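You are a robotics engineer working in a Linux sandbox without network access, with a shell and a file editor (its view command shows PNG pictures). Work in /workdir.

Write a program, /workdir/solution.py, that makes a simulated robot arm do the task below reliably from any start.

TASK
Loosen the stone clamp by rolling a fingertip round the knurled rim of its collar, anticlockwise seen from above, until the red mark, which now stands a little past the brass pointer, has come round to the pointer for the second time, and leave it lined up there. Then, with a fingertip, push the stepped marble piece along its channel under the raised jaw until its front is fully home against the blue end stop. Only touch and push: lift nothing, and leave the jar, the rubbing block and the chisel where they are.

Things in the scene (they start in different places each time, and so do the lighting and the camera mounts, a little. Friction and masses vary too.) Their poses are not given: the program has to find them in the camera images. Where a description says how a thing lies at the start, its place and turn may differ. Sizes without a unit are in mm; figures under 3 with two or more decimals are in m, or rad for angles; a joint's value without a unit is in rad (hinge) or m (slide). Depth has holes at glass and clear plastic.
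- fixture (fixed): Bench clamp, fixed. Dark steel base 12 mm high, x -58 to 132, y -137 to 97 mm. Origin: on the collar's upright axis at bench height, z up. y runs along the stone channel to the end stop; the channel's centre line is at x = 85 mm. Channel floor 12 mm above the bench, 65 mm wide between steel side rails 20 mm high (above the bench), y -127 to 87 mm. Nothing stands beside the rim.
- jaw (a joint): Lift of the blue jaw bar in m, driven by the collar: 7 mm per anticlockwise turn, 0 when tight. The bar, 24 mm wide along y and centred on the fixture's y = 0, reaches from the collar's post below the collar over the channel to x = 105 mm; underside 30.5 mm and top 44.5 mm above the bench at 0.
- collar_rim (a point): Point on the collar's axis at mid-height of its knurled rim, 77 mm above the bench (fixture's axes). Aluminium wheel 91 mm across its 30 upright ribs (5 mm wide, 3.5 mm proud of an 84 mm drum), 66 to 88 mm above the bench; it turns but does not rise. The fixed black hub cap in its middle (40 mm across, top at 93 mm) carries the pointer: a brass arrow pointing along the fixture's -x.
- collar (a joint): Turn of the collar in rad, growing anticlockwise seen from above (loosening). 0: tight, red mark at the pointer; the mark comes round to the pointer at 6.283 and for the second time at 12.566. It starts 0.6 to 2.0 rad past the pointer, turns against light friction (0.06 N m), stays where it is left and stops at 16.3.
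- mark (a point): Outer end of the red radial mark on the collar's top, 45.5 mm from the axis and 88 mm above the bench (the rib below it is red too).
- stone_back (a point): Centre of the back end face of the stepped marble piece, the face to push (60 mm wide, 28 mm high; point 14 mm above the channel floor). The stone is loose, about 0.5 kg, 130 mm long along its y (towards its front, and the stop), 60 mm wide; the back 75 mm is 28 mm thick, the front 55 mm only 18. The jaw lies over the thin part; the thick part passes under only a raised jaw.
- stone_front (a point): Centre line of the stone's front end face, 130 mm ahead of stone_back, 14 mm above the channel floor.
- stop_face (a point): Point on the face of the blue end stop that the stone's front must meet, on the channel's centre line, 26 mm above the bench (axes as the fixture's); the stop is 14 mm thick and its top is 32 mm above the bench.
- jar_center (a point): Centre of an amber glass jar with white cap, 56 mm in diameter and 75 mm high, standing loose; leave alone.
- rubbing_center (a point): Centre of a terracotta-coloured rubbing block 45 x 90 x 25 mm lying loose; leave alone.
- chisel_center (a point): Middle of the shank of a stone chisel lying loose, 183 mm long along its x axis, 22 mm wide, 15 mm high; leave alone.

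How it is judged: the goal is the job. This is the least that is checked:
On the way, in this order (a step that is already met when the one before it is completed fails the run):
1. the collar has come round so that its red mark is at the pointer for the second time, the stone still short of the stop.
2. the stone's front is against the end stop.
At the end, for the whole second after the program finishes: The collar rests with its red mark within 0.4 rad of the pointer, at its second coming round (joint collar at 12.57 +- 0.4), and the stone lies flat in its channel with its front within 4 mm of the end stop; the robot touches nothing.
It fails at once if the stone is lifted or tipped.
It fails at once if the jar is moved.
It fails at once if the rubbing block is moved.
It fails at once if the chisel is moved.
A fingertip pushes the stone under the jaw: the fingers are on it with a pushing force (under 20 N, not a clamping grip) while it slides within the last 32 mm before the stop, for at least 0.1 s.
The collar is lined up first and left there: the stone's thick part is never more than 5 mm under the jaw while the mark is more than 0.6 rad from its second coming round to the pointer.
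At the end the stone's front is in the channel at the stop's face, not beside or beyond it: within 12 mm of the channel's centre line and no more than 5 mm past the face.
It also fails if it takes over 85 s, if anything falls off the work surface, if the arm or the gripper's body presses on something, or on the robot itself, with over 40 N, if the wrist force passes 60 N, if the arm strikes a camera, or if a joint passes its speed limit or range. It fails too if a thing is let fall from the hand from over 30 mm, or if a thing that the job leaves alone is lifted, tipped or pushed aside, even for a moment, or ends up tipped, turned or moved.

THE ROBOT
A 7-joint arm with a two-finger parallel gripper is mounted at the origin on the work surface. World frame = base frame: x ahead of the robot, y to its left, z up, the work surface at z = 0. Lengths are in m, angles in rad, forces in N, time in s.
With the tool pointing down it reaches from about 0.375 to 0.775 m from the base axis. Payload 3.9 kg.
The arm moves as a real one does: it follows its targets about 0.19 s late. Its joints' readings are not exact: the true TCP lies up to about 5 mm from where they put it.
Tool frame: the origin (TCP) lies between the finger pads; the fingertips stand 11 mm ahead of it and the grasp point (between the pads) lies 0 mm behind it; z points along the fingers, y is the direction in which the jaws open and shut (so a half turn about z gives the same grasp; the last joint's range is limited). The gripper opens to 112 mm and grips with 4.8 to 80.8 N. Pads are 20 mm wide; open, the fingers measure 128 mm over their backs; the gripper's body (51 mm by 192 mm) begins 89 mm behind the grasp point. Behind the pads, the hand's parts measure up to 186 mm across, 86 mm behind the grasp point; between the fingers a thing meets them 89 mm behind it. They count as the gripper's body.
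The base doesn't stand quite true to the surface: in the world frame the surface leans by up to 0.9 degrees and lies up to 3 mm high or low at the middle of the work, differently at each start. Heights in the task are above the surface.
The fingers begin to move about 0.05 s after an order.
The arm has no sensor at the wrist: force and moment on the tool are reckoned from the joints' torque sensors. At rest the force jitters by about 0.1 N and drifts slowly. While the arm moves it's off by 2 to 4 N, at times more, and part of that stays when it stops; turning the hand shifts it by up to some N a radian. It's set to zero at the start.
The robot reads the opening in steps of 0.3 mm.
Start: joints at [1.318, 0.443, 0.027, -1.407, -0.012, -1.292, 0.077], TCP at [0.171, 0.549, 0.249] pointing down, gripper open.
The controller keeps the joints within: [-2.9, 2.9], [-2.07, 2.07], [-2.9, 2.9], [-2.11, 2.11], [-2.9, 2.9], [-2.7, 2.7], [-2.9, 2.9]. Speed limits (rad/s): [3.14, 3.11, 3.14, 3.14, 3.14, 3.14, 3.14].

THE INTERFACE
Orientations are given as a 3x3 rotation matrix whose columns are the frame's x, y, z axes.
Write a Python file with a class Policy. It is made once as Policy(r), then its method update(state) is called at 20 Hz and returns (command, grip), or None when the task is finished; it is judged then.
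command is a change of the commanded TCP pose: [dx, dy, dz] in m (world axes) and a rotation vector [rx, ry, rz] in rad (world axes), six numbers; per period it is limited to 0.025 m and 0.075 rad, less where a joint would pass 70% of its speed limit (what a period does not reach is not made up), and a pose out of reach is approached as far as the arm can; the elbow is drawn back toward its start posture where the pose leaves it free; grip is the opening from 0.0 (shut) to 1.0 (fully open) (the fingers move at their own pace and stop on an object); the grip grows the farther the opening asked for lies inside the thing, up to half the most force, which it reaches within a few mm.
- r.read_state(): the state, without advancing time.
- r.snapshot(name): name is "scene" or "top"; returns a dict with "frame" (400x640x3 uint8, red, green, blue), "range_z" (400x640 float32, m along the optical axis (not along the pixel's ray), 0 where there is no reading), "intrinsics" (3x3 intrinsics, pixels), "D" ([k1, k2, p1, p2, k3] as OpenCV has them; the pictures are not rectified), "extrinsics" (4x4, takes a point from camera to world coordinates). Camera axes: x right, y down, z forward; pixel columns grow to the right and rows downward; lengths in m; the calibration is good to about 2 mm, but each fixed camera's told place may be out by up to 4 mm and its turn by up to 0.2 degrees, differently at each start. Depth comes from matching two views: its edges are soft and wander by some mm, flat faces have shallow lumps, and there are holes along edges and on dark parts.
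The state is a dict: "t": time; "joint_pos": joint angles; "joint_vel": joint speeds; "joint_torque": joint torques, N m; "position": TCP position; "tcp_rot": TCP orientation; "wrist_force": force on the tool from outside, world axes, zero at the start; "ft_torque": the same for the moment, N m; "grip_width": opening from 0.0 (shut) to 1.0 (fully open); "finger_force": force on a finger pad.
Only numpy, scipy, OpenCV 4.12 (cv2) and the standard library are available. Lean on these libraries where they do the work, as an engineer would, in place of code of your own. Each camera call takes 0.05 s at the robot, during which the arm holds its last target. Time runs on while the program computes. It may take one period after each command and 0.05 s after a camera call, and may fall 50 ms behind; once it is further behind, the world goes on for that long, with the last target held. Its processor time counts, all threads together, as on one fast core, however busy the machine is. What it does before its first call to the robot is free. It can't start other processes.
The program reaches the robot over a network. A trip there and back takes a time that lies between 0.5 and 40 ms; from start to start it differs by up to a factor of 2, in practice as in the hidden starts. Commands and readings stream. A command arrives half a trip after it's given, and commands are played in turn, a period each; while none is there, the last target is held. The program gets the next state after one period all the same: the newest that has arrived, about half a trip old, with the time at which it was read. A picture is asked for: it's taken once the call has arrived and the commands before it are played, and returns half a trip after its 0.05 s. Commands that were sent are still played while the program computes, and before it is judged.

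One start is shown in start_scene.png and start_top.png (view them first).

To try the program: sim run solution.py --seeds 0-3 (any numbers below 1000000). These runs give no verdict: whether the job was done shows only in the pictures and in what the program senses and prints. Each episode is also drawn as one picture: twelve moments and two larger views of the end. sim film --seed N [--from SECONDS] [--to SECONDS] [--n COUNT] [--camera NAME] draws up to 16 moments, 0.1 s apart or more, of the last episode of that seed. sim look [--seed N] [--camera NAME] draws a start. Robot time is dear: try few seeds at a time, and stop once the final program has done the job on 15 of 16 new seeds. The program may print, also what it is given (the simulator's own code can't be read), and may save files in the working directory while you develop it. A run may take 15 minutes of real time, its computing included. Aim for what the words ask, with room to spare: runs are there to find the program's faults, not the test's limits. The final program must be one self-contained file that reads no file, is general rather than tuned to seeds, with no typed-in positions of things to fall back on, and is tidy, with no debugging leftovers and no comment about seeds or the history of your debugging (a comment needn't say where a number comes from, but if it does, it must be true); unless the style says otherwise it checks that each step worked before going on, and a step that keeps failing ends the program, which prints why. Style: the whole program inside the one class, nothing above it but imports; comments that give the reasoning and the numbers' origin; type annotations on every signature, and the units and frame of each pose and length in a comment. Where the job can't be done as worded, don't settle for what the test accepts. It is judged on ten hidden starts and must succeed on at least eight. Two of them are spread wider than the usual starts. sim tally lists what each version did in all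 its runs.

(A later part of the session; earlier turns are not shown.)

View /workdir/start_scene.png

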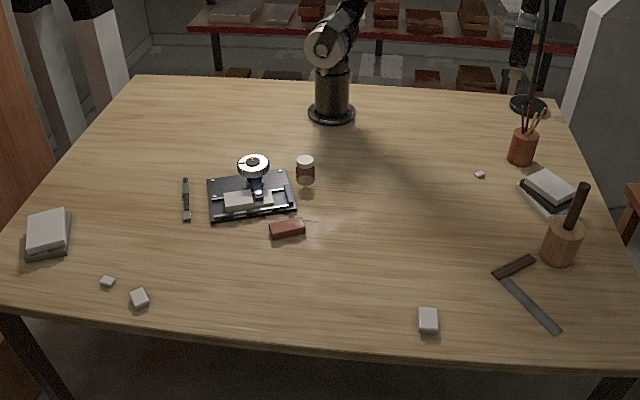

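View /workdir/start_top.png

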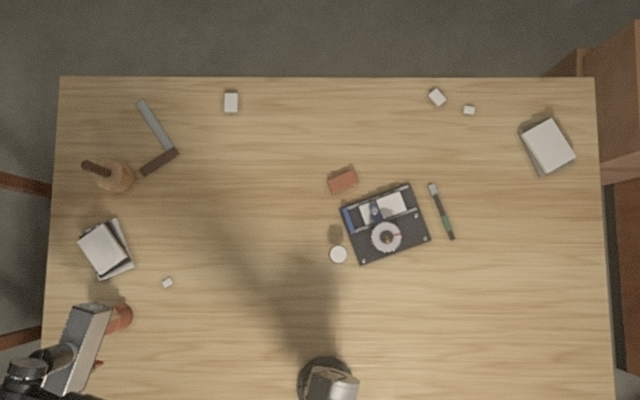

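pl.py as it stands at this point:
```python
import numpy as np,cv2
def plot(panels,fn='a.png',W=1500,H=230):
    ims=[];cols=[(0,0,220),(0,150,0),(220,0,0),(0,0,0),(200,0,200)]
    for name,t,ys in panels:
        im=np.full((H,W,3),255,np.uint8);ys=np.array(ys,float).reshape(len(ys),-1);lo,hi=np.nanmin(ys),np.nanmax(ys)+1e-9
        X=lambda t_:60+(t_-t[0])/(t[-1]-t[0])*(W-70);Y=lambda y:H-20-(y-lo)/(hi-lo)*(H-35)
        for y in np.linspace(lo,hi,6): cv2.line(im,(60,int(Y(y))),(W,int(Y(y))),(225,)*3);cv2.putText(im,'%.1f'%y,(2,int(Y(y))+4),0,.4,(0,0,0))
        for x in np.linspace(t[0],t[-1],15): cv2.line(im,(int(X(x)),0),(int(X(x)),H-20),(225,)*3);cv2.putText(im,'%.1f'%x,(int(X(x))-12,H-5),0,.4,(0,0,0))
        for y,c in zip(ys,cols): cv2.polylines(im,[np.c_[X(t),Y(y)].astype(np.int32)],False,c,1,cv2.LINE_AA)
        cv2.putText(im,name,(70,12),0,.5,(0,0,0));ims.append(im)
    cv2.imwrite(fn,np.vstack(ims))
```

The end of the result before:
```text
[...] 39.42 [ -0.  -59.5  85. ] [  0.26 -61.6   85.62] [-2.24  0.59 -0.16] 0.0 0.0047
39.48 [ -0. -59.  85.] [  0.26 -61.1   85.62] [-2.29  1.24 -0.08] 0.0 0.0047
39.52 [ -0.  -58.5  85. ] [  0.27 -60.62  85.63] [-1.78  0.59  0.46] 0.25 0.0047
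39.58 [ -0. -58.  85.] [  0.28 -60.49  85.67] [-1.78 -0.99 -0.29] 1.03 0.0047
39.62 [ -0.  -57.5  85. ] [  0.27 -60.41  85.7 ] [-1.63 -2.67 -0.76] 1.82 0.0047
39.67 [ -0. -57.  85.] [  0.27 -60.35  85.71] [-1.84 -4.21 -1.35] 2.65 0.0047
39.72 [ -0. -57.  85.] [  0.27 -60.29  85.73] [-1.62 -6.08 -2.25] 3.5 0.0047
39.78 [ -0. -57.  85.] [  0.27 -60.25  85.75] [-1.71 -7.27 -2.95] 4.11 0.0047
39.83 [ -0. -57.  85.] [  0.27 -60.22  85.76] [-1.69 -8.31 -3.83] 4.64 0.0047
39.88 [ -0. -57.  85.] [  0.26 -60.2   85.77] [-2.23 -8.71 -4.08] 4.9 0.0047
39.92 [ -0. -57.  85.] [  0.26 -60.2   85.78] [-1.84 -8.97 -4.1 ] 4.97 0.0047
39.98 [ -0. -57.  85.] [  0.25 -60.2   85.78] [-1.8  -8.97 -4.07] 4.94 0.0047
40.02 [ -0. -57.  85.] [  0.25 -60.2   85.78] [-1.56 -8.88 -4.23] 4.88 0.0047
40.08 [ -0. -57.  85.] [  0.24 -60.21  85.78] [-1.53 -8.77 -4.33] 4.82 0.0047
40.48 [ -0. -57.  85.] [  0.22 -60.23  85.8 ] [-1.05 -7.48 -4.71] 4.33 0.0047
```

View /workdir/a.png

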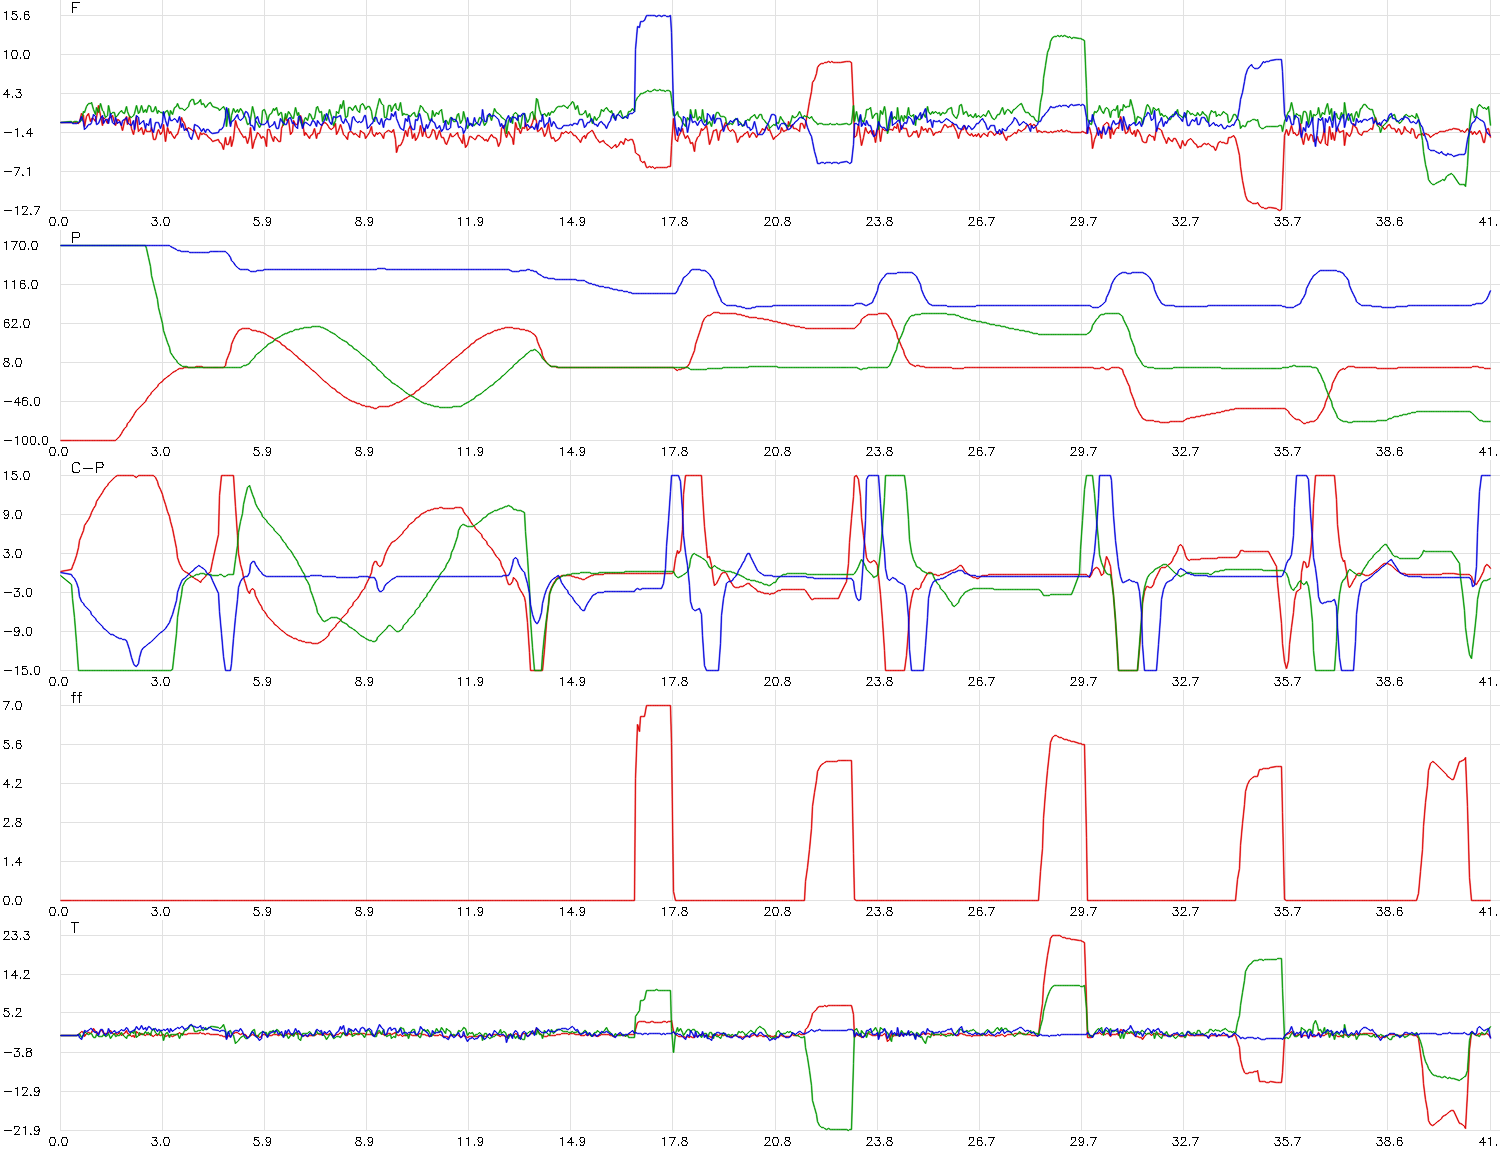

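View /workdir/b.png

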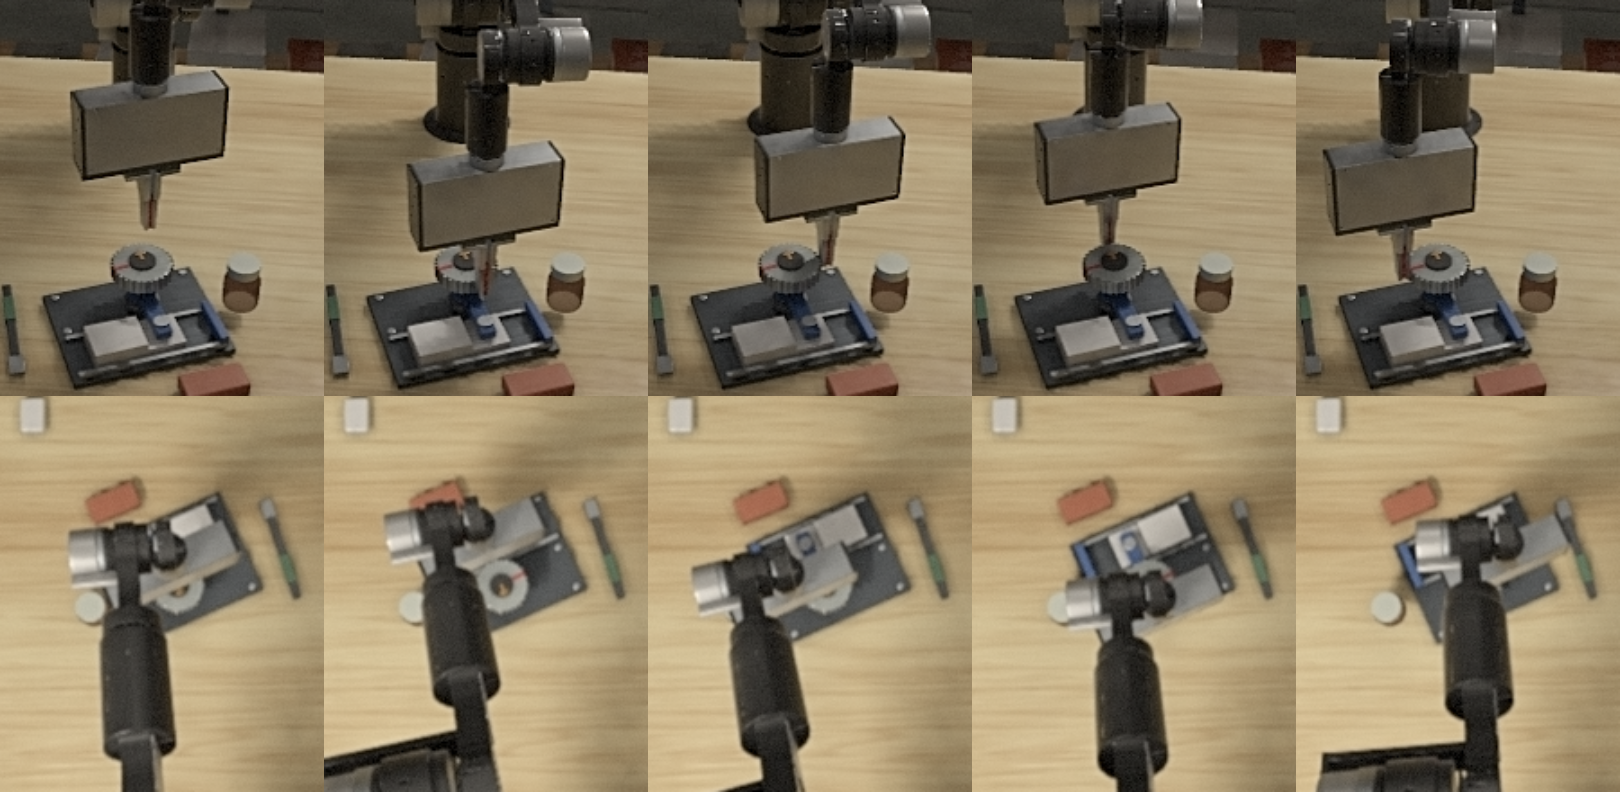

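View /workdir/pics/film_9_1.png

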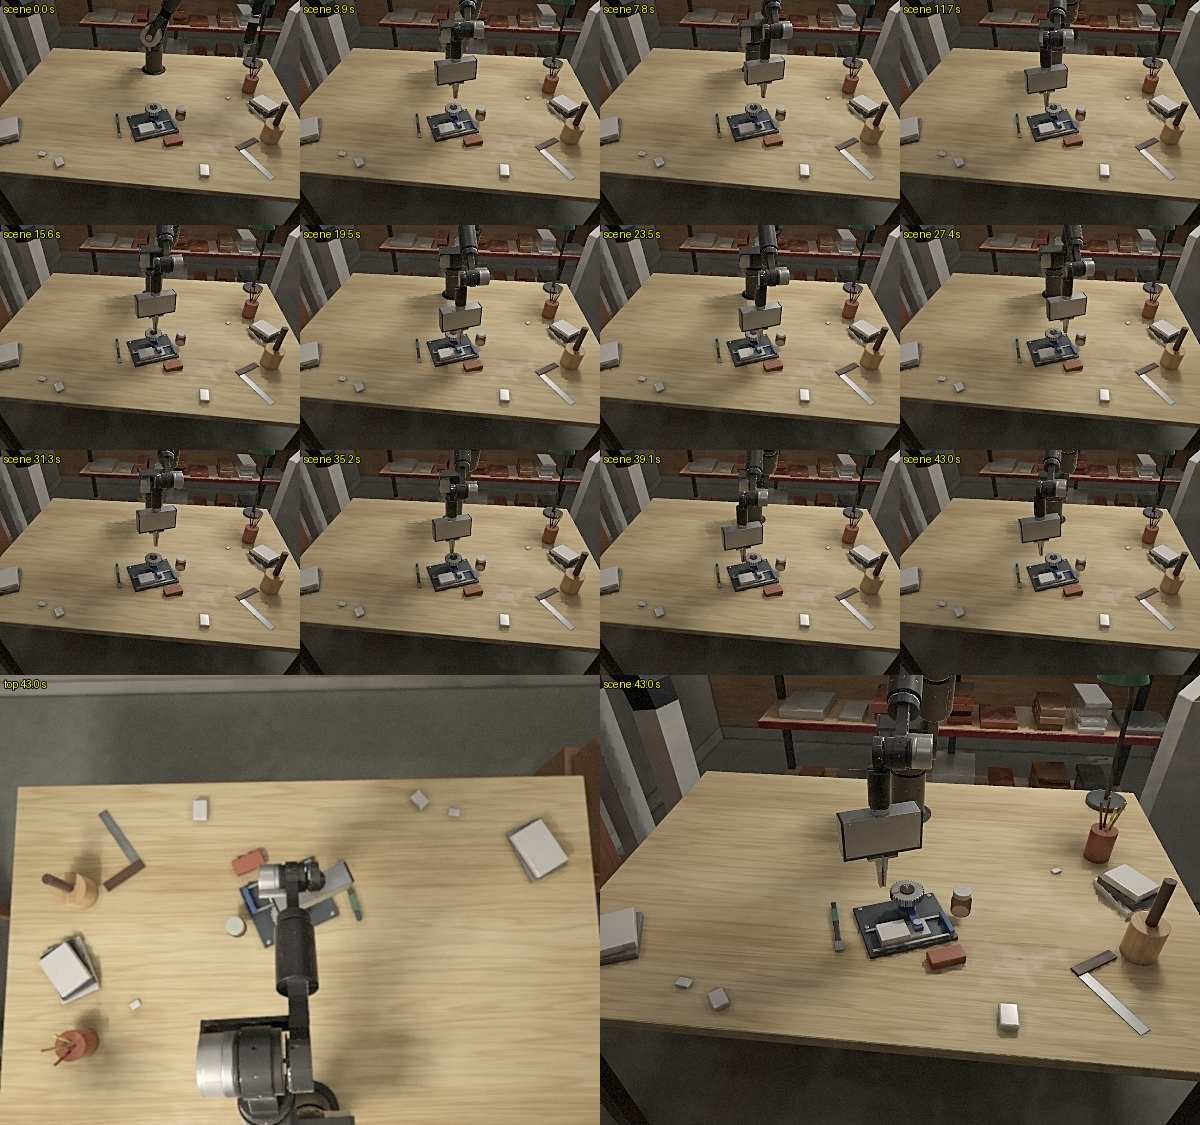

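```bash
cd /workdir; cat > solution.py <<'E'
from typing import Any, Callable, Generator, Optional

import cv2
import numpy as np
from scipy import ndimage, optimize
from scipy.spatial.transform import Rotation


class Policy:
    """Rolls the clamp's collar open with a fingertip, then pushes the stone home.

    The shut fingers serve as one fingertip, upright and square to the fixture. The top camera
    finds the fixture and reads the mark. Camera and arm can disagree by a centimetre, so three
    touches on the collar tell where the fixture is in the arm's own readings.

    Frames: "world" is the robot's base frame. "Fixture" has its origin on the collar's axis at
    bench height, x towards the channel, y along the channel to the stop, z up.
    The steps are generators that yield one command per control period.
    """

    Steps = Generator[np.ndarray, None, Any]
    PERIOD = 0.05  # s, the 20 Hz control rate

    # From the task's description (m, fixture frame).
    BASE_X = (-0.058, 0.132)
    BASE_Y = (-0.137, 0.097)
    CHANNEL_X = 0.085
    COLLAR_TOP = 0.088
    HUB_TOP = 0.093
    RIM_RADIUS = 0.0455
    STONE_LENGTH = 0.130
    GOAL_TURN = 4 * np.pi  # rad: the mark at the pointer for the second time

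    # The shut fingertip (m, tool frame): pads 20 mm wide, each finger (128 - 112) / 2 mm thick.
    TIP_HALF_X = 0.010
    TIP_HALF_Y = 0.008
    TIP_AHEAD = 0.011

    # Heights of the TCP (m, fixture frame).
    HOVER_Z = 0.130  # tip 26 mm above the hub, the highest part of the work
    RIM_Z = 0.085  # tip at 74 mm: 14 mm of it on the rim, 15 mm above the fully raised jaw
    PUSH_Z = 0.033  # tip 10 mm above the channel floor, 18 mm of it behind the stone

    # Contact is judged by the pad's force, which reads zero in free air, whereas the wrist's
    # estimate wanders by some N. Measured: the pad reads half the force on the shut fingertip,
    # and the arm gives way sideways at about 3 N per mm.
    TOUCH_FORCE = 0.8  # N
    RIM_FORCE = 8.0  # N: six times the 1.3 N that the collar's 0.06 N m asks for at the rim
    STIFFNESS = 3000.0  # N/m
    WRIST_LIMIT = 35.0  # N: give up well short of the 60 N allowed

    ROLL_SPEED = 0.040  # m/s along the rim
    LONGEST_STROKE = 5.0  # rad: well under a turn, so that the mark tells the turn without doubt
    LINED_UP = 0.10  # rad, a quarter of the 0.4 rad allowed
    LAST_STROKE_TIME = 62.0  # s: leaves time for that stroke and the push within 85 s

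    def __init__(self, r: Any) -> None:
        """Start from the arm's present pose; the work itself is done in `update`."""
        self.robot = r
        self.state = r.read_state()
        self.target = np.array(self.state["position"])  # commanded TCP position (m, world)
        self.attitude = np.array(self.state["tcp_rot"])  # commanded TCP orientation (world)
        self.bench = np.zeros(3)  # the bench's plane z = a x + b y + c (m, world)
        self.axes = np.eye(3)  # the fixture's axes (columns, world)
        self.origin_seen = np.zeros(3)  # the fixture's origin by the camera (m, world)
        self.origin_felt = np.zeros(3)  # the same by the arm's readings (m, world)
        self.steps = self._run()

    def update(self, state: dict) -> Optional[tuple[np.ndarray, float]]:
        """The next change of pose (m and rad, world), fingers shut; None when finished."""
        self.state = state
        command = next(self.steps, None)
        return None if command is None else (command, 0.0)

    # ------------------------------------------------------------------ the job

    def _run(self) -> Steps:
        """Do the job; if a step fails, say why and take the fingertip off the work."""
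        try:
            for command in self._job():
                yield command
                self._require(np.linalg.norm(self.state["wrist_force"]) < self.WRIST_LIMIT,
                              "the hand met something hard")
        except RuntimeError as failure:
            print(f"Stopped at {self.state['t']:.1f} s: {failure}")
            if self._force() > 0:
                yield from self._move(self._here())  # lets go of any pressing
                yield from self._rise()
                yield from self._wait(0.5)

    def _job(self) -> Steps:
        """Find the fixture, line the collar up, push the stone home."""
        shot = self._photograph(3)
        self._find_fixture(shot)
        turn = self._read_mark(shot)  # the collar starts within its first turn
        self._require(turn is not None, "no red mark on the collar")
        back, stop = self._read_channel(shot)
        yield from self._feel_collar()
        turn = yield from self._line_up(turn)
        yield from self._bring_home(back, stop, turn)

    def _feel_collar(self) -> Steps:
        """Correct `origin_felt` by touching the hub's top and two sides of the rim."""
        self.origin_felt = self.origin_seen.copy()
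        # Half a turn of the hand gives the same fingertip: take the one that faces away from the base.
        side = 1.0 if self.axes[:, 0] @ self.origin_seen > 0 else -1.0
        yield from self._swing(self._felt([0, 0, 0.190]), self.axes * [side, -side, -1])
        margin = 0.016  # m: camera 4 mm + 0.2 degrees over 1.5 m + 2 mm, arm 5 mm
        top = np.array([0, 0, self.HUB_TOP + self.TIP_AHEAD])
        yield from self._touch(top, np.array([0.0, 0.0, 1.0]), margin, "the hub's top")

        # The -y and +x sides lie over the base, where no loose thing can stand. The tip's flat
        # faces are wide enough that an error along one axis hardly spoils the other's reading.
        start, outward = self._rim_path(0.0)
        yield from self._move(self._felt([0, 0, self.HOVER_Z]))
        yield from self._lower(start + margin * outward)
        yield from self._touch(start, outward, margin, "the rim's -y side")
        end, end_outward = self._rim_path(self._rim_lap() / 4)
        yield from self._move(self._felt(start + margin * outward))
        yield from self._move(self._felt([end[0] + margin, start[1], self.RIM_Z]))
        yield from self._touch(end, end_outward, margin, "the rim's +x side")

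    def _line_up(self, turn: float) -> Steps:
        """Roll the collar from `turn` (rad) to the goal in strokes, reading the mark after each."""
        start = self._rim_lap() / 4  # m along the rim path: where the last touch left the tip
        poor_strokes = 0
        while abs(self.GOAL_TURN - turn) > self.LINED_UP and self.state["t"] < self.LAST_STROKE_TIME:
            left = self.GOAL_TURN - turn
            # A long stroke stops a tenth short, so that a short, more exact one ends the turning.
            stroke = left if abs(left) < 2.5 else min(0.9 * left, self.LONGEST_STROKE)
            if self._local(self.target)[2] > self.COLLAR_TOP + self.TIP_AHEAD:
                # Short strokes are centred on the tip's flat side, which meets the ribs like a rack.
                start = -np.clip(stroke * self.RIM_RADIUS / 2, -self.TIP_HALF_X, self.TIP_HALF_X)
                point, outward = self._rim_path(start)
                yield from self._lower(point + 0.008 * outward)
            yield from self._roll(start, stroke * self.RIM_RADIUS)
            _, mark = yield from self._look()
            # The collar turned by something between nothing and the stroke: unwrap about the middle.
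            turned = stroke / 2 + self._wrap(mark - turn - stroke / 2)
            turn += turned
            print(f"{self.state['t']:.1f} s: rolled {stroke:+.2f} rad, the collar stands at {turn:.2f} rad")
            poor_strokes += turned / stroke < 0.3
            self._require(poor_strokes < 3, "the collar does not follow the fingertip")
        self._require(abs(self.GOAL_TURN - turn) < 3 * self.LINED_UP, "no time left to line the mark up")
        return turn

    def _roll(self, start: float, length: float) -> Steps:
        """Press on the rim at `start`, roll along it for `length` (m along the rim path), let go."""
        depth = self.RIM_FORCE / self.STIFFNESS  # m by which the target lies inside the rim
        point, outward = self._rim_path(start)
        yield from self._move(self._felt(point - depth * outward), speed=0.03)
        yield from self._wait(0.25)
        ramp = 0.4  # s to gather speed, and to lose it
        periods = int((abs(length) / self.ROLL_SPEED + ramp) / self.PERIOD) + 4
        times = (np.arange(periods) + 0.5) * self.PERIOD
        pace = np.minimum(np.minimum(times, times[::-1]), ramp)
        for along in start + length * np.cumsum(pace) / pace.sum():
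            # Takes out a force error in about 0.7 s, slow enough for the arm's 0.19 s lag.
            depth += (self.RIM_FORCE - self._force()) / self.STIFFNESS * self.PERIOD / 0.7
            self._require(depth < 0.012, "the fingertip lost the rim")
            point, outward = self._rim_path(along)
            yield self._command(self._felt(point - depth * outward))
        yield from self._wait(0.3)
        # Straight out from the rim, so that the tip leaves the ribs without dragging them.
        yield from self._move(self._felt(point + 0.008 * outward), speed=0.04)

    def _bring_home(self, back: float, stop: float, turn: float) -> Steps:
        """Push the stone's back from `back` until its front meets `stop` (m, fixture y); check by camera."""
        for _ in range(2):
            blocked = yield from self._push(back, stop)
            shot, mark = yield from self._look()
            turn += self._wrap(mark - turn)
            self._require(abs(self.GOAL_TURN - turn) < 3 * self.LINED_UP, "the mark has left the pointer")
            back, stop = self._read_channel(shot)
            gap = stop - back - self.STONE_LENGTH
            if blocked and gap < 0.003:
                print(f"Done at {self.state['t']:.1f} s: collar at {turn:.2f} rad, "
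                      f"gap to the stop {1000 * gap:.1f} mm by camera")
                return
        raise RuntimeError(f"the stone will not come firmly home (gap {1000 * gap:.0f} mm)")

    def _push(self, back: float, stop: float) -> Steps:
        """Push from behind `back` towards `stop` (m, fixture y); True if the stone was felt to stop."""
        home = stop - self.STONE_LENGTH - self.TIP_HALF_Y  # the TCP's y with the stone home
        point = np.array([self.CHANNEL_X, back - self.TIP_HALF_Y - 0.010, self.PUSH_Z])
        yield from self._lower(point)
        # Sliding 0.5 kg takes at most some 6 N, so 10 N means a stop. The arm's lag adds
        # 0.6 N for each mm/s: at 7 mm/s near the end, the push stays well under 20 N.
        while self._force() < 10.0 and point[1] < home + 0.012:
            point[1] += (0.016 if point[1] < home - 0.004 else 0.007) * self.PERIOD
            yield self._command(self._felt(point))
        yield from self._wait(0.3)
        blocked = self._force() > 8.0
        point[1] = self._local(self._here())[1] - 0.008
        yield from self._move(self._felt(point), speed=0.04)
        return blocked

    def _look(self) -> Steps:
        """Swing the arm out of the top camera's view; returns the picture and the mark's angle (rad)."""
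        yield from self._rise()
        above = self._felt([0, 0, 0.160])
        # To the left, since the wrist's motor sticks out on that side; farther if the mark is hidden.
        for aside in (0.20, 0.26, 0.32):  # m round the base axis
            swing = Rotation.from_rotvec([0, 0, aside / np.hypot(*above[:2])])
            yield from self._swing(swing.apply(above), self.attitude)
            yield from self._wait(0.15)
            shot = self._photograph(2)
            mark = self._read_mark(shot)
            if mark is not None:
                return shot, mark
        raise RuntimeError("the red mark can't be seen")

    def _rim_lap(self) -> float:
        """Length (m) of one lap of the rim path."""
        return 2 * np.pi * self.RIM_RADIUS + 4 * (self.TIP_HALF_X + self.TIP_HALF_Y)

    def _rim_path(self, along: float) -> tuple[np.ndarray, np.ndarray]:
        """TCP position (m, fixture) with the tip just on the rim, and the outward direction there.

        `along` (m) runs anticlockwise from the rim's -y side. The hand does not turn, so its
        oblong tip rolls on the rim: a flat side passes like a rack, then a corner carries the
        rim through a quarter turn. Either way the collar turns by path length over rim radius.
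        """
        a, b, arc = self.TIP_HALF_X, self.TIP_HALF_Y, np.pi / 2 * self.RIM_RADIUS
        knots = np.cumsum([0, a, arc, 2 * b, arc, 2 * a, arc, 2 * b, arc, a])
        x, y, quarters = (np.interp(along % knots[-1], knots, values) for values in (
            [0, a, a, a, a, -a, -a, -a, -a, 0],
            [-b, -b, -b, b, b, b, b, -b, -b, -b],
            [-1, -1, 0, 0, 1, 1, 2, 2, 3, 3]))
        outward = np.array([np.cos(quarters * np.pi / 2), np.sin(quarters * np.pi / 2), 0.0])
        return np.array([x, y, self.RIM_Z]) + self.RIM_RADIUS * outward, outward

    # ------------------------------------------------------------------ moving

    def _felt(self, point: Any) -> np.ndarray:
        """A point (m, fixture) as the arm has it (m, world)."""
        return self.origin_felt + self.axes @ point

    def _local(self, point: np.ndarray) -> np.ndarray:
        """A point as the arm has it (m, world) in the fixture's frame (m)."""
        return (point - self.origin_felt) @ self.axes

    def _here(self) -> np.ndarray:
        """The TCP's position as read (m, world)."""
        return np.array(self.state["position"])

    def _force(self) -> float:
        """Force (N) on the shut fingertip."""
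        return 2.0 * self.state["finger_force"]

    def _command(self, position: np.ndarray, attitude: Optional[np.ndarray] = None) -> np.ndarray:
        """The change that takes the commanded pose to `position` (m, world) and `attitude` (world)."""
        attitude = self.attitude if attitude is None else attitude
        change = np.append(position - self.target,
                           Rotation.from_matrix(attitude @ self.attitude.T).as_rotvec())
        self.target, self.attitude = position, attitude
        return change

    def _wait(self, seconds: float) -> Steps:
        """Hold the commanded pose."""
        for _ in range(round(seconds / self.PERIOD)):
            yield np.zeros(6)

    def _ease(self, seconds: float) -> np.ndarray:
        """Share of a move done after each period, from rest to rest; its peak speed is 1.5 times the mean."""
        share = np.linspace(0, 1, int(seconds / self.PERIOD) + 2)[1:]
        return share * share * (3 - 2 * share)

    def _move(self, goal: np.ndarray, speed: float = 0.12) -> Steps:
        """Straight move to `goal` (m, world) at a mean `speed` (m/s)."""
        start = self.target
        for share in self._ease(max(np.linalg.norm(goal - start) / speed, 0.25)):
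            yield self._command(start + share * (goal - start))

    def _swing(self, goal: np.ndarray, attitude: np.ndarray) -> Steps:
        """Travel to `goal` (m, world) and `attitude` (world) on an arc about the base, which stays in reach."""
        start, end = (np.array([np.hypot(x, y), np.arctan2(y, x), z]) for x, y, z in (self.target, goal))
        first = self.attitude
        twist = Rotation.from_matrix(attitude @ first.T).as_rotvec()
        # 0.22 m/s and 0.7 rad/s on average keep the peaks inside the limits per period.
        seconds = max(np.linalg.norm(goal - self.target) / 0.22, np.linalg.norm(twist) / 0.7, 0.4)
        for share in self._ease(seconds):
            radius, bearing, z = start + share * (end - start)
            yield self._command(np.array([radius * np.cos(bearing), radius * np.sin(bearing), z]),
                                Rotation.from_rotvec(share * twist).as_matrix() @ first)

    def _rise(self) -> Steps:
        """Straight up to the hover height."""
        x, y, z = self._local(self.target)
        yield from self._move(self._felt([x, y, max(z, self.HOVER_Z)]))

    def _arrive(self) -> Steps:
        """Wait in free air until the arm is at its target, making up for any move that was cut short."""
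        for _ in range(3):
            for _ in range(16):
                if np.linalg.norm(self._here() - self.target) < 0.002:
                    return
                yield np.zeros(6)
            goal, attitude = self.target, self.attitude
            self.target, self.attitude = self._here(), np.array(self.state["tcp_rot"])
            yield from self._swing(goal, attitude)
        raise RuntimeError("the arm can't reach its target")

    def _lower(self, point: np.ndarray) -> Steps:
        """Go above `point` (m, fixture) and down to it, touching nothing."""
        yield from self._swing(self._felt([point[0], point[1], self.HOVER_Z]), self.attitude)
        yield from self._arrive()
        for command in self._move(self._felt(point), speed=0.07):
            yield command
            self._require(self._force() < self.TOUCH_FORCE, "the fingertip met something on its way down")

    def _touch(self, expected: np.ndarray, outward: np.ndarray, margin: float, name: str) -> Steps:
        """Feel for a surface due at TCP position `expected` +- `margin` (m, fixture), facing `outward`.

        Shifts `origin_felt` along `outward` by what the surface is off.
        """
        yield from self._move(self._felt(expected + margin * outward))
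        yield from self._arrive()
        speed = 0.012  # m/s: with the arm's lag, the touch builds up to about 10 N
        for offset in np.arange(margin, -margin - 0.004, -speed * self.PERIOD):
            yield self._command(self._felt(expected + offset * outward))
            if self._force() > self.TOUCH_FORCE:
                self.origin_felt += self.axes @ outward * ((self._local(self._here()) - expected) @ outward)
                yield self._command(self._felt(expected + 0.001 * outward))
                return
        raise RuntimeError(f"{name} is not where the camera saw it")

    # ------------------------------------------------------------------ seeing

    def _photograph(self, count: int) -> dict:
        """Top-camera picture, averaged over `count` exposures to calm the noise."""
        shots = [self.robot.snapshot("top") for _ in range(count)]
        depths = np.array([s["range_z"] for s in shots])
        return dict(shots[0],
                    frame=np.mean([s["frame"] for s in shots], axis=0, dtype=np.float32),
                    range_z=depths.sum(0) / np.maximum((depths > 0).sum(0), 1))

    @staticmethod
    def _sample(shot: dict, points: np.ndarray) -> np.ndarray:
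        """The picture's colours (red, green, blue) where `points` (n x m x 3, m, world) appear."""
        pose = shot["extrinsics"]
        local = (points - pose[:3, 3]) @ pose[:3, :3]
        pixels, _ = cv2.projectPoints(local.reshape(-1, 1, 3), np.zeros(3), np.zeros(3),
                                      shot["intrinsics"], np.asarray(shot["D"], float))
        pixels = pixels.reshape(*points.shape[:2], 2).astype(np.float32)
        return cv2.remap(shot["frame"], pixels, None, cv2.INTER_LINEAR)

    @staticmethod
    def _cloud(shot: dict) -> np.ndarray:
        """The depth picture as points (n x 3, m, world)."""
        rows, cols = np.nonzero(shot["range_z"])
        pixels = np.column_stack([cols, rows]).astype(np.float32)[:, None]
        rays = cv2.undistortPoints(pixels, shot["intrinsics"], np.asarray(shot["D"], float))[:, 0]
        local = np.column_stack([rays, np.ones(len(rays))]) * shot["range_z"][rows, cols, None]
        return local @ shot["extrinsics"][:3, :3].T + shot["extrinsics"][:3, 3]

    def _seen(self, x: Any, y: Any, z: Any) -> np.ndarray:
        """Fixture coordinates (m, broadcast together) as the camera has them (m, world)."""
        return np.stack(np.broadcast_arrays(x, y, z), -1) @ self.axes.T + self.origin_seen

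    def _set_fixture(self, centre: np.ndarray, yaw: float) -> None:
        """Stand the fixture on the bench, its collar's top at `centre` (xy, m, world), turned by `yaw` (rad)."""
        up = np.array([-self.bench[0], -self.bench[1], 1.0])
        up /= np.linalg.norm(up)
        along = np.cross(up, [np.cos(yaw), np.sin(yaw), 0.0])
        along /= np.linalg.norm(along)
        self.axes = np.column_stack([np.cross(along, up), along, up])
        foot = centre - self.COLLAR_TOP * up[:2]
        self.origin_seen = np.append(foot, self.bench[:2] @ foot + self.bench[2])

    def _find_fixture(self, shot: dict) -> None:
        """Find the bench's plane and the fixture's pose: roughly by depth, then finely by colour edges."""
        points = self._cloud(shot)
        reach = np.hypot(points[:, 0], points[:, 1])
        points = points[(reach > 0.2) & (reach < 0.9) & (points[:, 0] > 0.1)]
        design = np.column_stack([points[:, :2], np.ones(len(points))])
        for band in (0.025, 0.010, 0.006):  # m: narrowing down to about twice the depth's noise
            flat = np.abs(points[:, 2] - design @ self.bench) < band
            self.bench = np.linalg.lstsq(design[flat], points[flat, 2], rcond=None)[0]
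        height = points[:, 2] - design @ self.bench
        centre = self._rough_centre(points[:, :2], height)
        yaw = self._rough_yaw(points[:, :2] - centre, height)
        centre = self._fit_ring(shot, centre, yaw)
        self._set_fixture(centre, self._fit_outline(shot, centre, yaw))

    def _rough_centre(self, places: np.ndarray, height: np.ndarray) -> np.ndarray:
        """The collar's centre (xy, m, world) from points at `places` (xy, m, world) and `height` (m, above the bench).

        The collar is the one thing that fills a 91 mm disc at its height with nothing as high around it.
        """
        cell = 0.004  # m
        edges = np.arange(-0.9, 0.9, cell)
        level, high = (np.histogram2d(*places[chosen].T, bins=(edges, edges))[0].astype(np.float32)
                       for chosen in (np.abs(height - self.COLLAR_TOP) < 0.010, height > 0.065))
        radius = np.hypot(*np.mgrid[-18:19, -18:19]) * cell
        score = (cv2.filter2D(level, -1, np.float32(radius < self.RIM_RADIUS))
                 - cv2.filter2D(high, -1, np.float32((radius > 0.052) & (radius < 0.072))))
        self._require(score.max() > 250, "no collar in the top picture")  # measured: a collar gives some 500
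        return edges[list(np.unravel_index(score.argmax(), score.shape))] + cell / 2

    def _rough_yaw(self, offsets: np.ndarray, height: np.ndarray) -> float:
        """The fixture's turn (rad, world) from points at `offsets` from the collar (xy, m, world) and `height` (m).

        It is the turn at which a model of the base (12 mm high) and the stone (28 mm more) fits best.
        """
        distance = np.linalg.norm(offsets, axis=1)
        near = (distance > 0.055) & (distance < 0.19)
        turns = np.radians(np.arange(-180, 180, 3))[:, None]
        x = np.cos(turns) * offsets[near, 0] + np.sin(turns) * offsets[near, 1]
        y = np.cos(turns) * offsets[near, 1] - np.sin(turns) * offsets[near, 0]
        (x0, x1), (y0, y1) = self.BASE_X, self.BASE_Y
        model = 0.012 * ((x > x0) & (x < x1) & (y > y0) & (y < y1))
        model += 0.028 * ((np.abs(x - self.CHANNEL_X) < 0.030) & (y > -0.090) & (y < 0.030))
        return float(turns[np.minimum(np.abs(height[near] - model), 0.02).sum(1).argmin(), 0])

    def _fit_ring(self, shot: dict, centre: np.ndarray, yaw: float) -> np.ndarray:
        """Refine `centre` (xy, m, world) on the collar's pale top, between black hub and dark base; `yaw` in rad."""
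        angles = np.linspace(0, 2 * np.pi, 60, endpoint=False)
        radii = np.array([0.017, 0.023, 0.041, 0.047])[:, None]  # m: a pixel to either side of both edges

        def misfit(shift: np.ndarray) -> float:
            """Minus the ring's contrast after a `shift` (xy, mm, world)."""
            self._set_fixture(centre + shift / 1000, yaw)
            ring = self._seen(radii * np.cos(angles), radii * np.sin(angles), self.COLLAR_TOP)
            blue = self._sample(shot, ring)[..., 2].mean(1)  # in blue, wood and brass are dark too
            return float(blue @ [0.5, -0.5, -1.0, 1.0])

        return centre + self._descend(misfit, [3.0, 3.0]) / 1000

    def _fit_outline(self, shot: dict, centre: np.ndarray, yaw: float) -> float:
        """Refine `yaw` (rad, world) on the base's outline about `centre` (xy, m, world): grey steel on warm wood."""
        (x0, x1), (y0, y1) = self.BASE_X, self.BASE_Y
        # Row 0 lies a pixel (3 mm) inside the outline, row 1 a pixel outside.
        share, gap = np.meshgrid(np.linspace(0.05, 0.95, 40), [-0.003, 0.003])
        xs, ys = x0 + share * (x1 - x0), y0 + share * (y1 - y0)
        outline = np.hstack([xs, xs, x0 - gap, x1 + gap]), np.hstack([y0 - gap, y1 + gap, ys, ys])

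        def misfit(change: np.ndarray) -> float:
            """Minus the outline's contrast after a `change` (mm along world x and y, degrees of turn)."""
            self._set_fixture(centre + change[:2] / 1000, yaw + np.radians(change[2]))
            colour = self._sample(shot, self._seen(*outline, 0.010))
            warmth = colour[..., 0] - colour[..., 2]
            return float((warmth[0] - warmth[1]).mean())

        yaw += np.radians(min(range(-9, 10), key=lambda degrees: misfit(np.array([0, 0, degrees]))))
        change = self._descend(misfit, [2.0, 2.0, 1.0])
        # Measured: a true fit has a contrast of 15 to 20 and lies within about 2 mm of the collar's.
        self._require(np.linalg.norm(change[:2]) < 6 and misfit(change) < -5,
                      "the base's outline does not fit round the collar")
        return float(yaw + np.radians(change[2]))

    def _read_mark(self, shot: dict) -> Optional[float]:
        """The mark's angle past the pointer (rad, anticlockwise, 0 to 2 pi); None if it can't be seen."""
        angles = np.radians(np.arange(360))
        radii = np.linspace(0.026, 0.042, 7)[:, None]  # m, clear of the hub and its brass pointer
        # The pointer lies along the fixture's -x.
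        ring = self._seen(-radii * np.cos(angles), -radii * np.sin(angles), self.COLLAR_TOP)
        red, green, _ = self._sample(shot, ring).mean(0).T
        redness = ndimage.gaussian_filter1d((red - green) / (red + green + 1), 2, mode="wrap")
        redness -= np.median(redness)
        peak = int(redness.argmax())
        elsewhere = np.roll(redness, -peak)[20:-20].max()
        # Measured: the mark gives about 0.1, the rest of the ring under 0.02.
        return float(angles[peak]) if redness[peak] > max(0.03, 2 * elsewhere) else None

    def _read_channel(self, shot: dict) -> tuple[float, float]:
        """Where the stone's back and the stop's face are along the channel (m, fixture y)."""
        xs = self.CHANNEL_X + np.linspace(-0.022, 0.022, 12)[:, None]
        ys = np.arange(-0.135, 0.105, 0.0005)
        # The back is the step from dark floor to pale marble, taken at the stone's top (40 mm up).
        grey = self._sample(shot, self._seen(xs, ys, 0.040)).mean((0, 2))
        rise = ndimage.gaussian_filter1d(grey, 3, order=1) * ((ys > -0.125) & (ys < -0.040))
        self._require(rise.max() > 1.5, "no stone in the channel")  # measured: a stone gives about 9
        # The stop's face is half its 14 mm thickness before the middle of its blue top (32 mm up).
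        red, _, blue = self._sample(shot, self._seen(xs, ys, 0.032)).mean(0).T
        blueness = (blue - red - np.median(blue - red)) * (ys > 0.040)
        self._require(blueness.max() > 10, "no blue stop in the channel")  # measured: 28 to 55
        middle = np.average(ys, weights=np.maximum(blueness - blueness.max() / 2, 0))
        return float(ys[rise.argmax()]), float(middle - 0.007)

    # ------------------------------------------------------------------ small helpers

    @staticmethod
    def _descend(cost: Callable[[np.ndarray], float], steps: list[float]) -> np.ndarray:
        """Local minimum of `cost` near zero, searched with the given first step along each axis."""
        simplex = np.vstack([np.zeros(len(steps)), np.diag(steps)])
        return optimize.minimize(cost, simplex[0], method="Nelder-Mead", options=dict(
            initial_simplex=simplex, xatol=0.05, fatol=0.05, maxfev=150)).x

    @staticmethod
    def _wrap(angle: float) -> float:
        """`angle` (rad) brought into -pi to pi."""
        return (angle + np.pi) % (2 * np.pi) - np.pi

    @staticmethod
    def _require(condition: bool, reason: str) -> None:
        """End the job with `reason` unless `condition` holds."""
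        if not condition:
            raise RuntimeError(reason)
E
cat > logtail.py <<'E'


_P = Policy
class Policy(_P):
    def __init__(s, r):
        s.log=[]; s.pics=[]; super().__init__(r)
    def _photograph(s, n):
        p=super()._photograph(n); s.pics.append(p); return p
    def update(s, st):
        c=super().update(st)
        s.log.append(dict(st,cmd=s.target.copy()))
        if c is None:
            import pickle,os
            n=len([f for f in os.listdir('/workdir/data') if f.startswith('r')])
            pickle.dump((s.log,s.pics,s.axes,s.origin_felt,s.origin_seen),open('/workdir/data/r%d.pkl'%n,'wb'))
            print('log',n,'origin',s.origin_seen.round(3),'yaw',np.degrees(np.arctan2(s.axes[1,0],s.axes[0,0])).round(),'felt-seen',((s.origin_felt-s.origin_seen)@s.axes*1e3).round(1),'q4',min(l['joint_pos'][3] for l in s.log).round(2))
        return c
E
cat > a2.py <<'E'
import pickle,numpy as np,cv2,sys
from pl import plot
log,pics,A,o,os_=pickle.load(open(f'data/r{sys.argv[1]}.pkl','rb'))
if len(sys.argv)>2: log=[l for l in log if float(sys.argv[2])<l['t']<float(sys.argv[3])]
g=lambda k:np.array([l[k] for l in log])
t=g('t');P=(g('position')-o)@A*1e3;C=(g('cmd')-o)@A*1e3;F=g('wrist_force')@A
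def sd(P): return (np.linalg.norm(np.maximum(abs(P[:,:2])-[10,8],0),axis=1)-45.5).clip(-10,10)
plot([('F',t,F.T),('P',t,P.T.clip(-130,170)),('rim dist P,C',t,[sd(P),sd(C)]),('2ff',t,[2*g('finger_force')])])
E
cat solution.py logtail.py > dev.py; sim run dev.py --seeds 1; python3 a2.py 0
```

View /workdir/a.png

```text
seed 1: ran (60.38 s, 0.07 s of it while the program computed)
  peaks (forces smoothed over 0.04 s; joint_speed as a share of its limit): {'wrist_N': 26.7, 'joint_speed': 0.2}
  printed:
    21.4 s: rolled +5.00 rad, the collar stands at 6.02 rad
    32.7 s: rolled +5.00 rad, the collar stands at 10.87 rad
    40.5 s: rolled +1.69 rad, the collar stands at 12.57 rad
    Stopped at 59.0 s: the stone will not come firmly home (gap 3 mm)
    log 0 origin [ 0.537  0.055 -0.001] yaw 23.0 felt-seen [-1.  -7.2 -1.4] q4 -1.85
seed 1 drawn, picture: /workdir/pics/film_10_1.png
1 run
```

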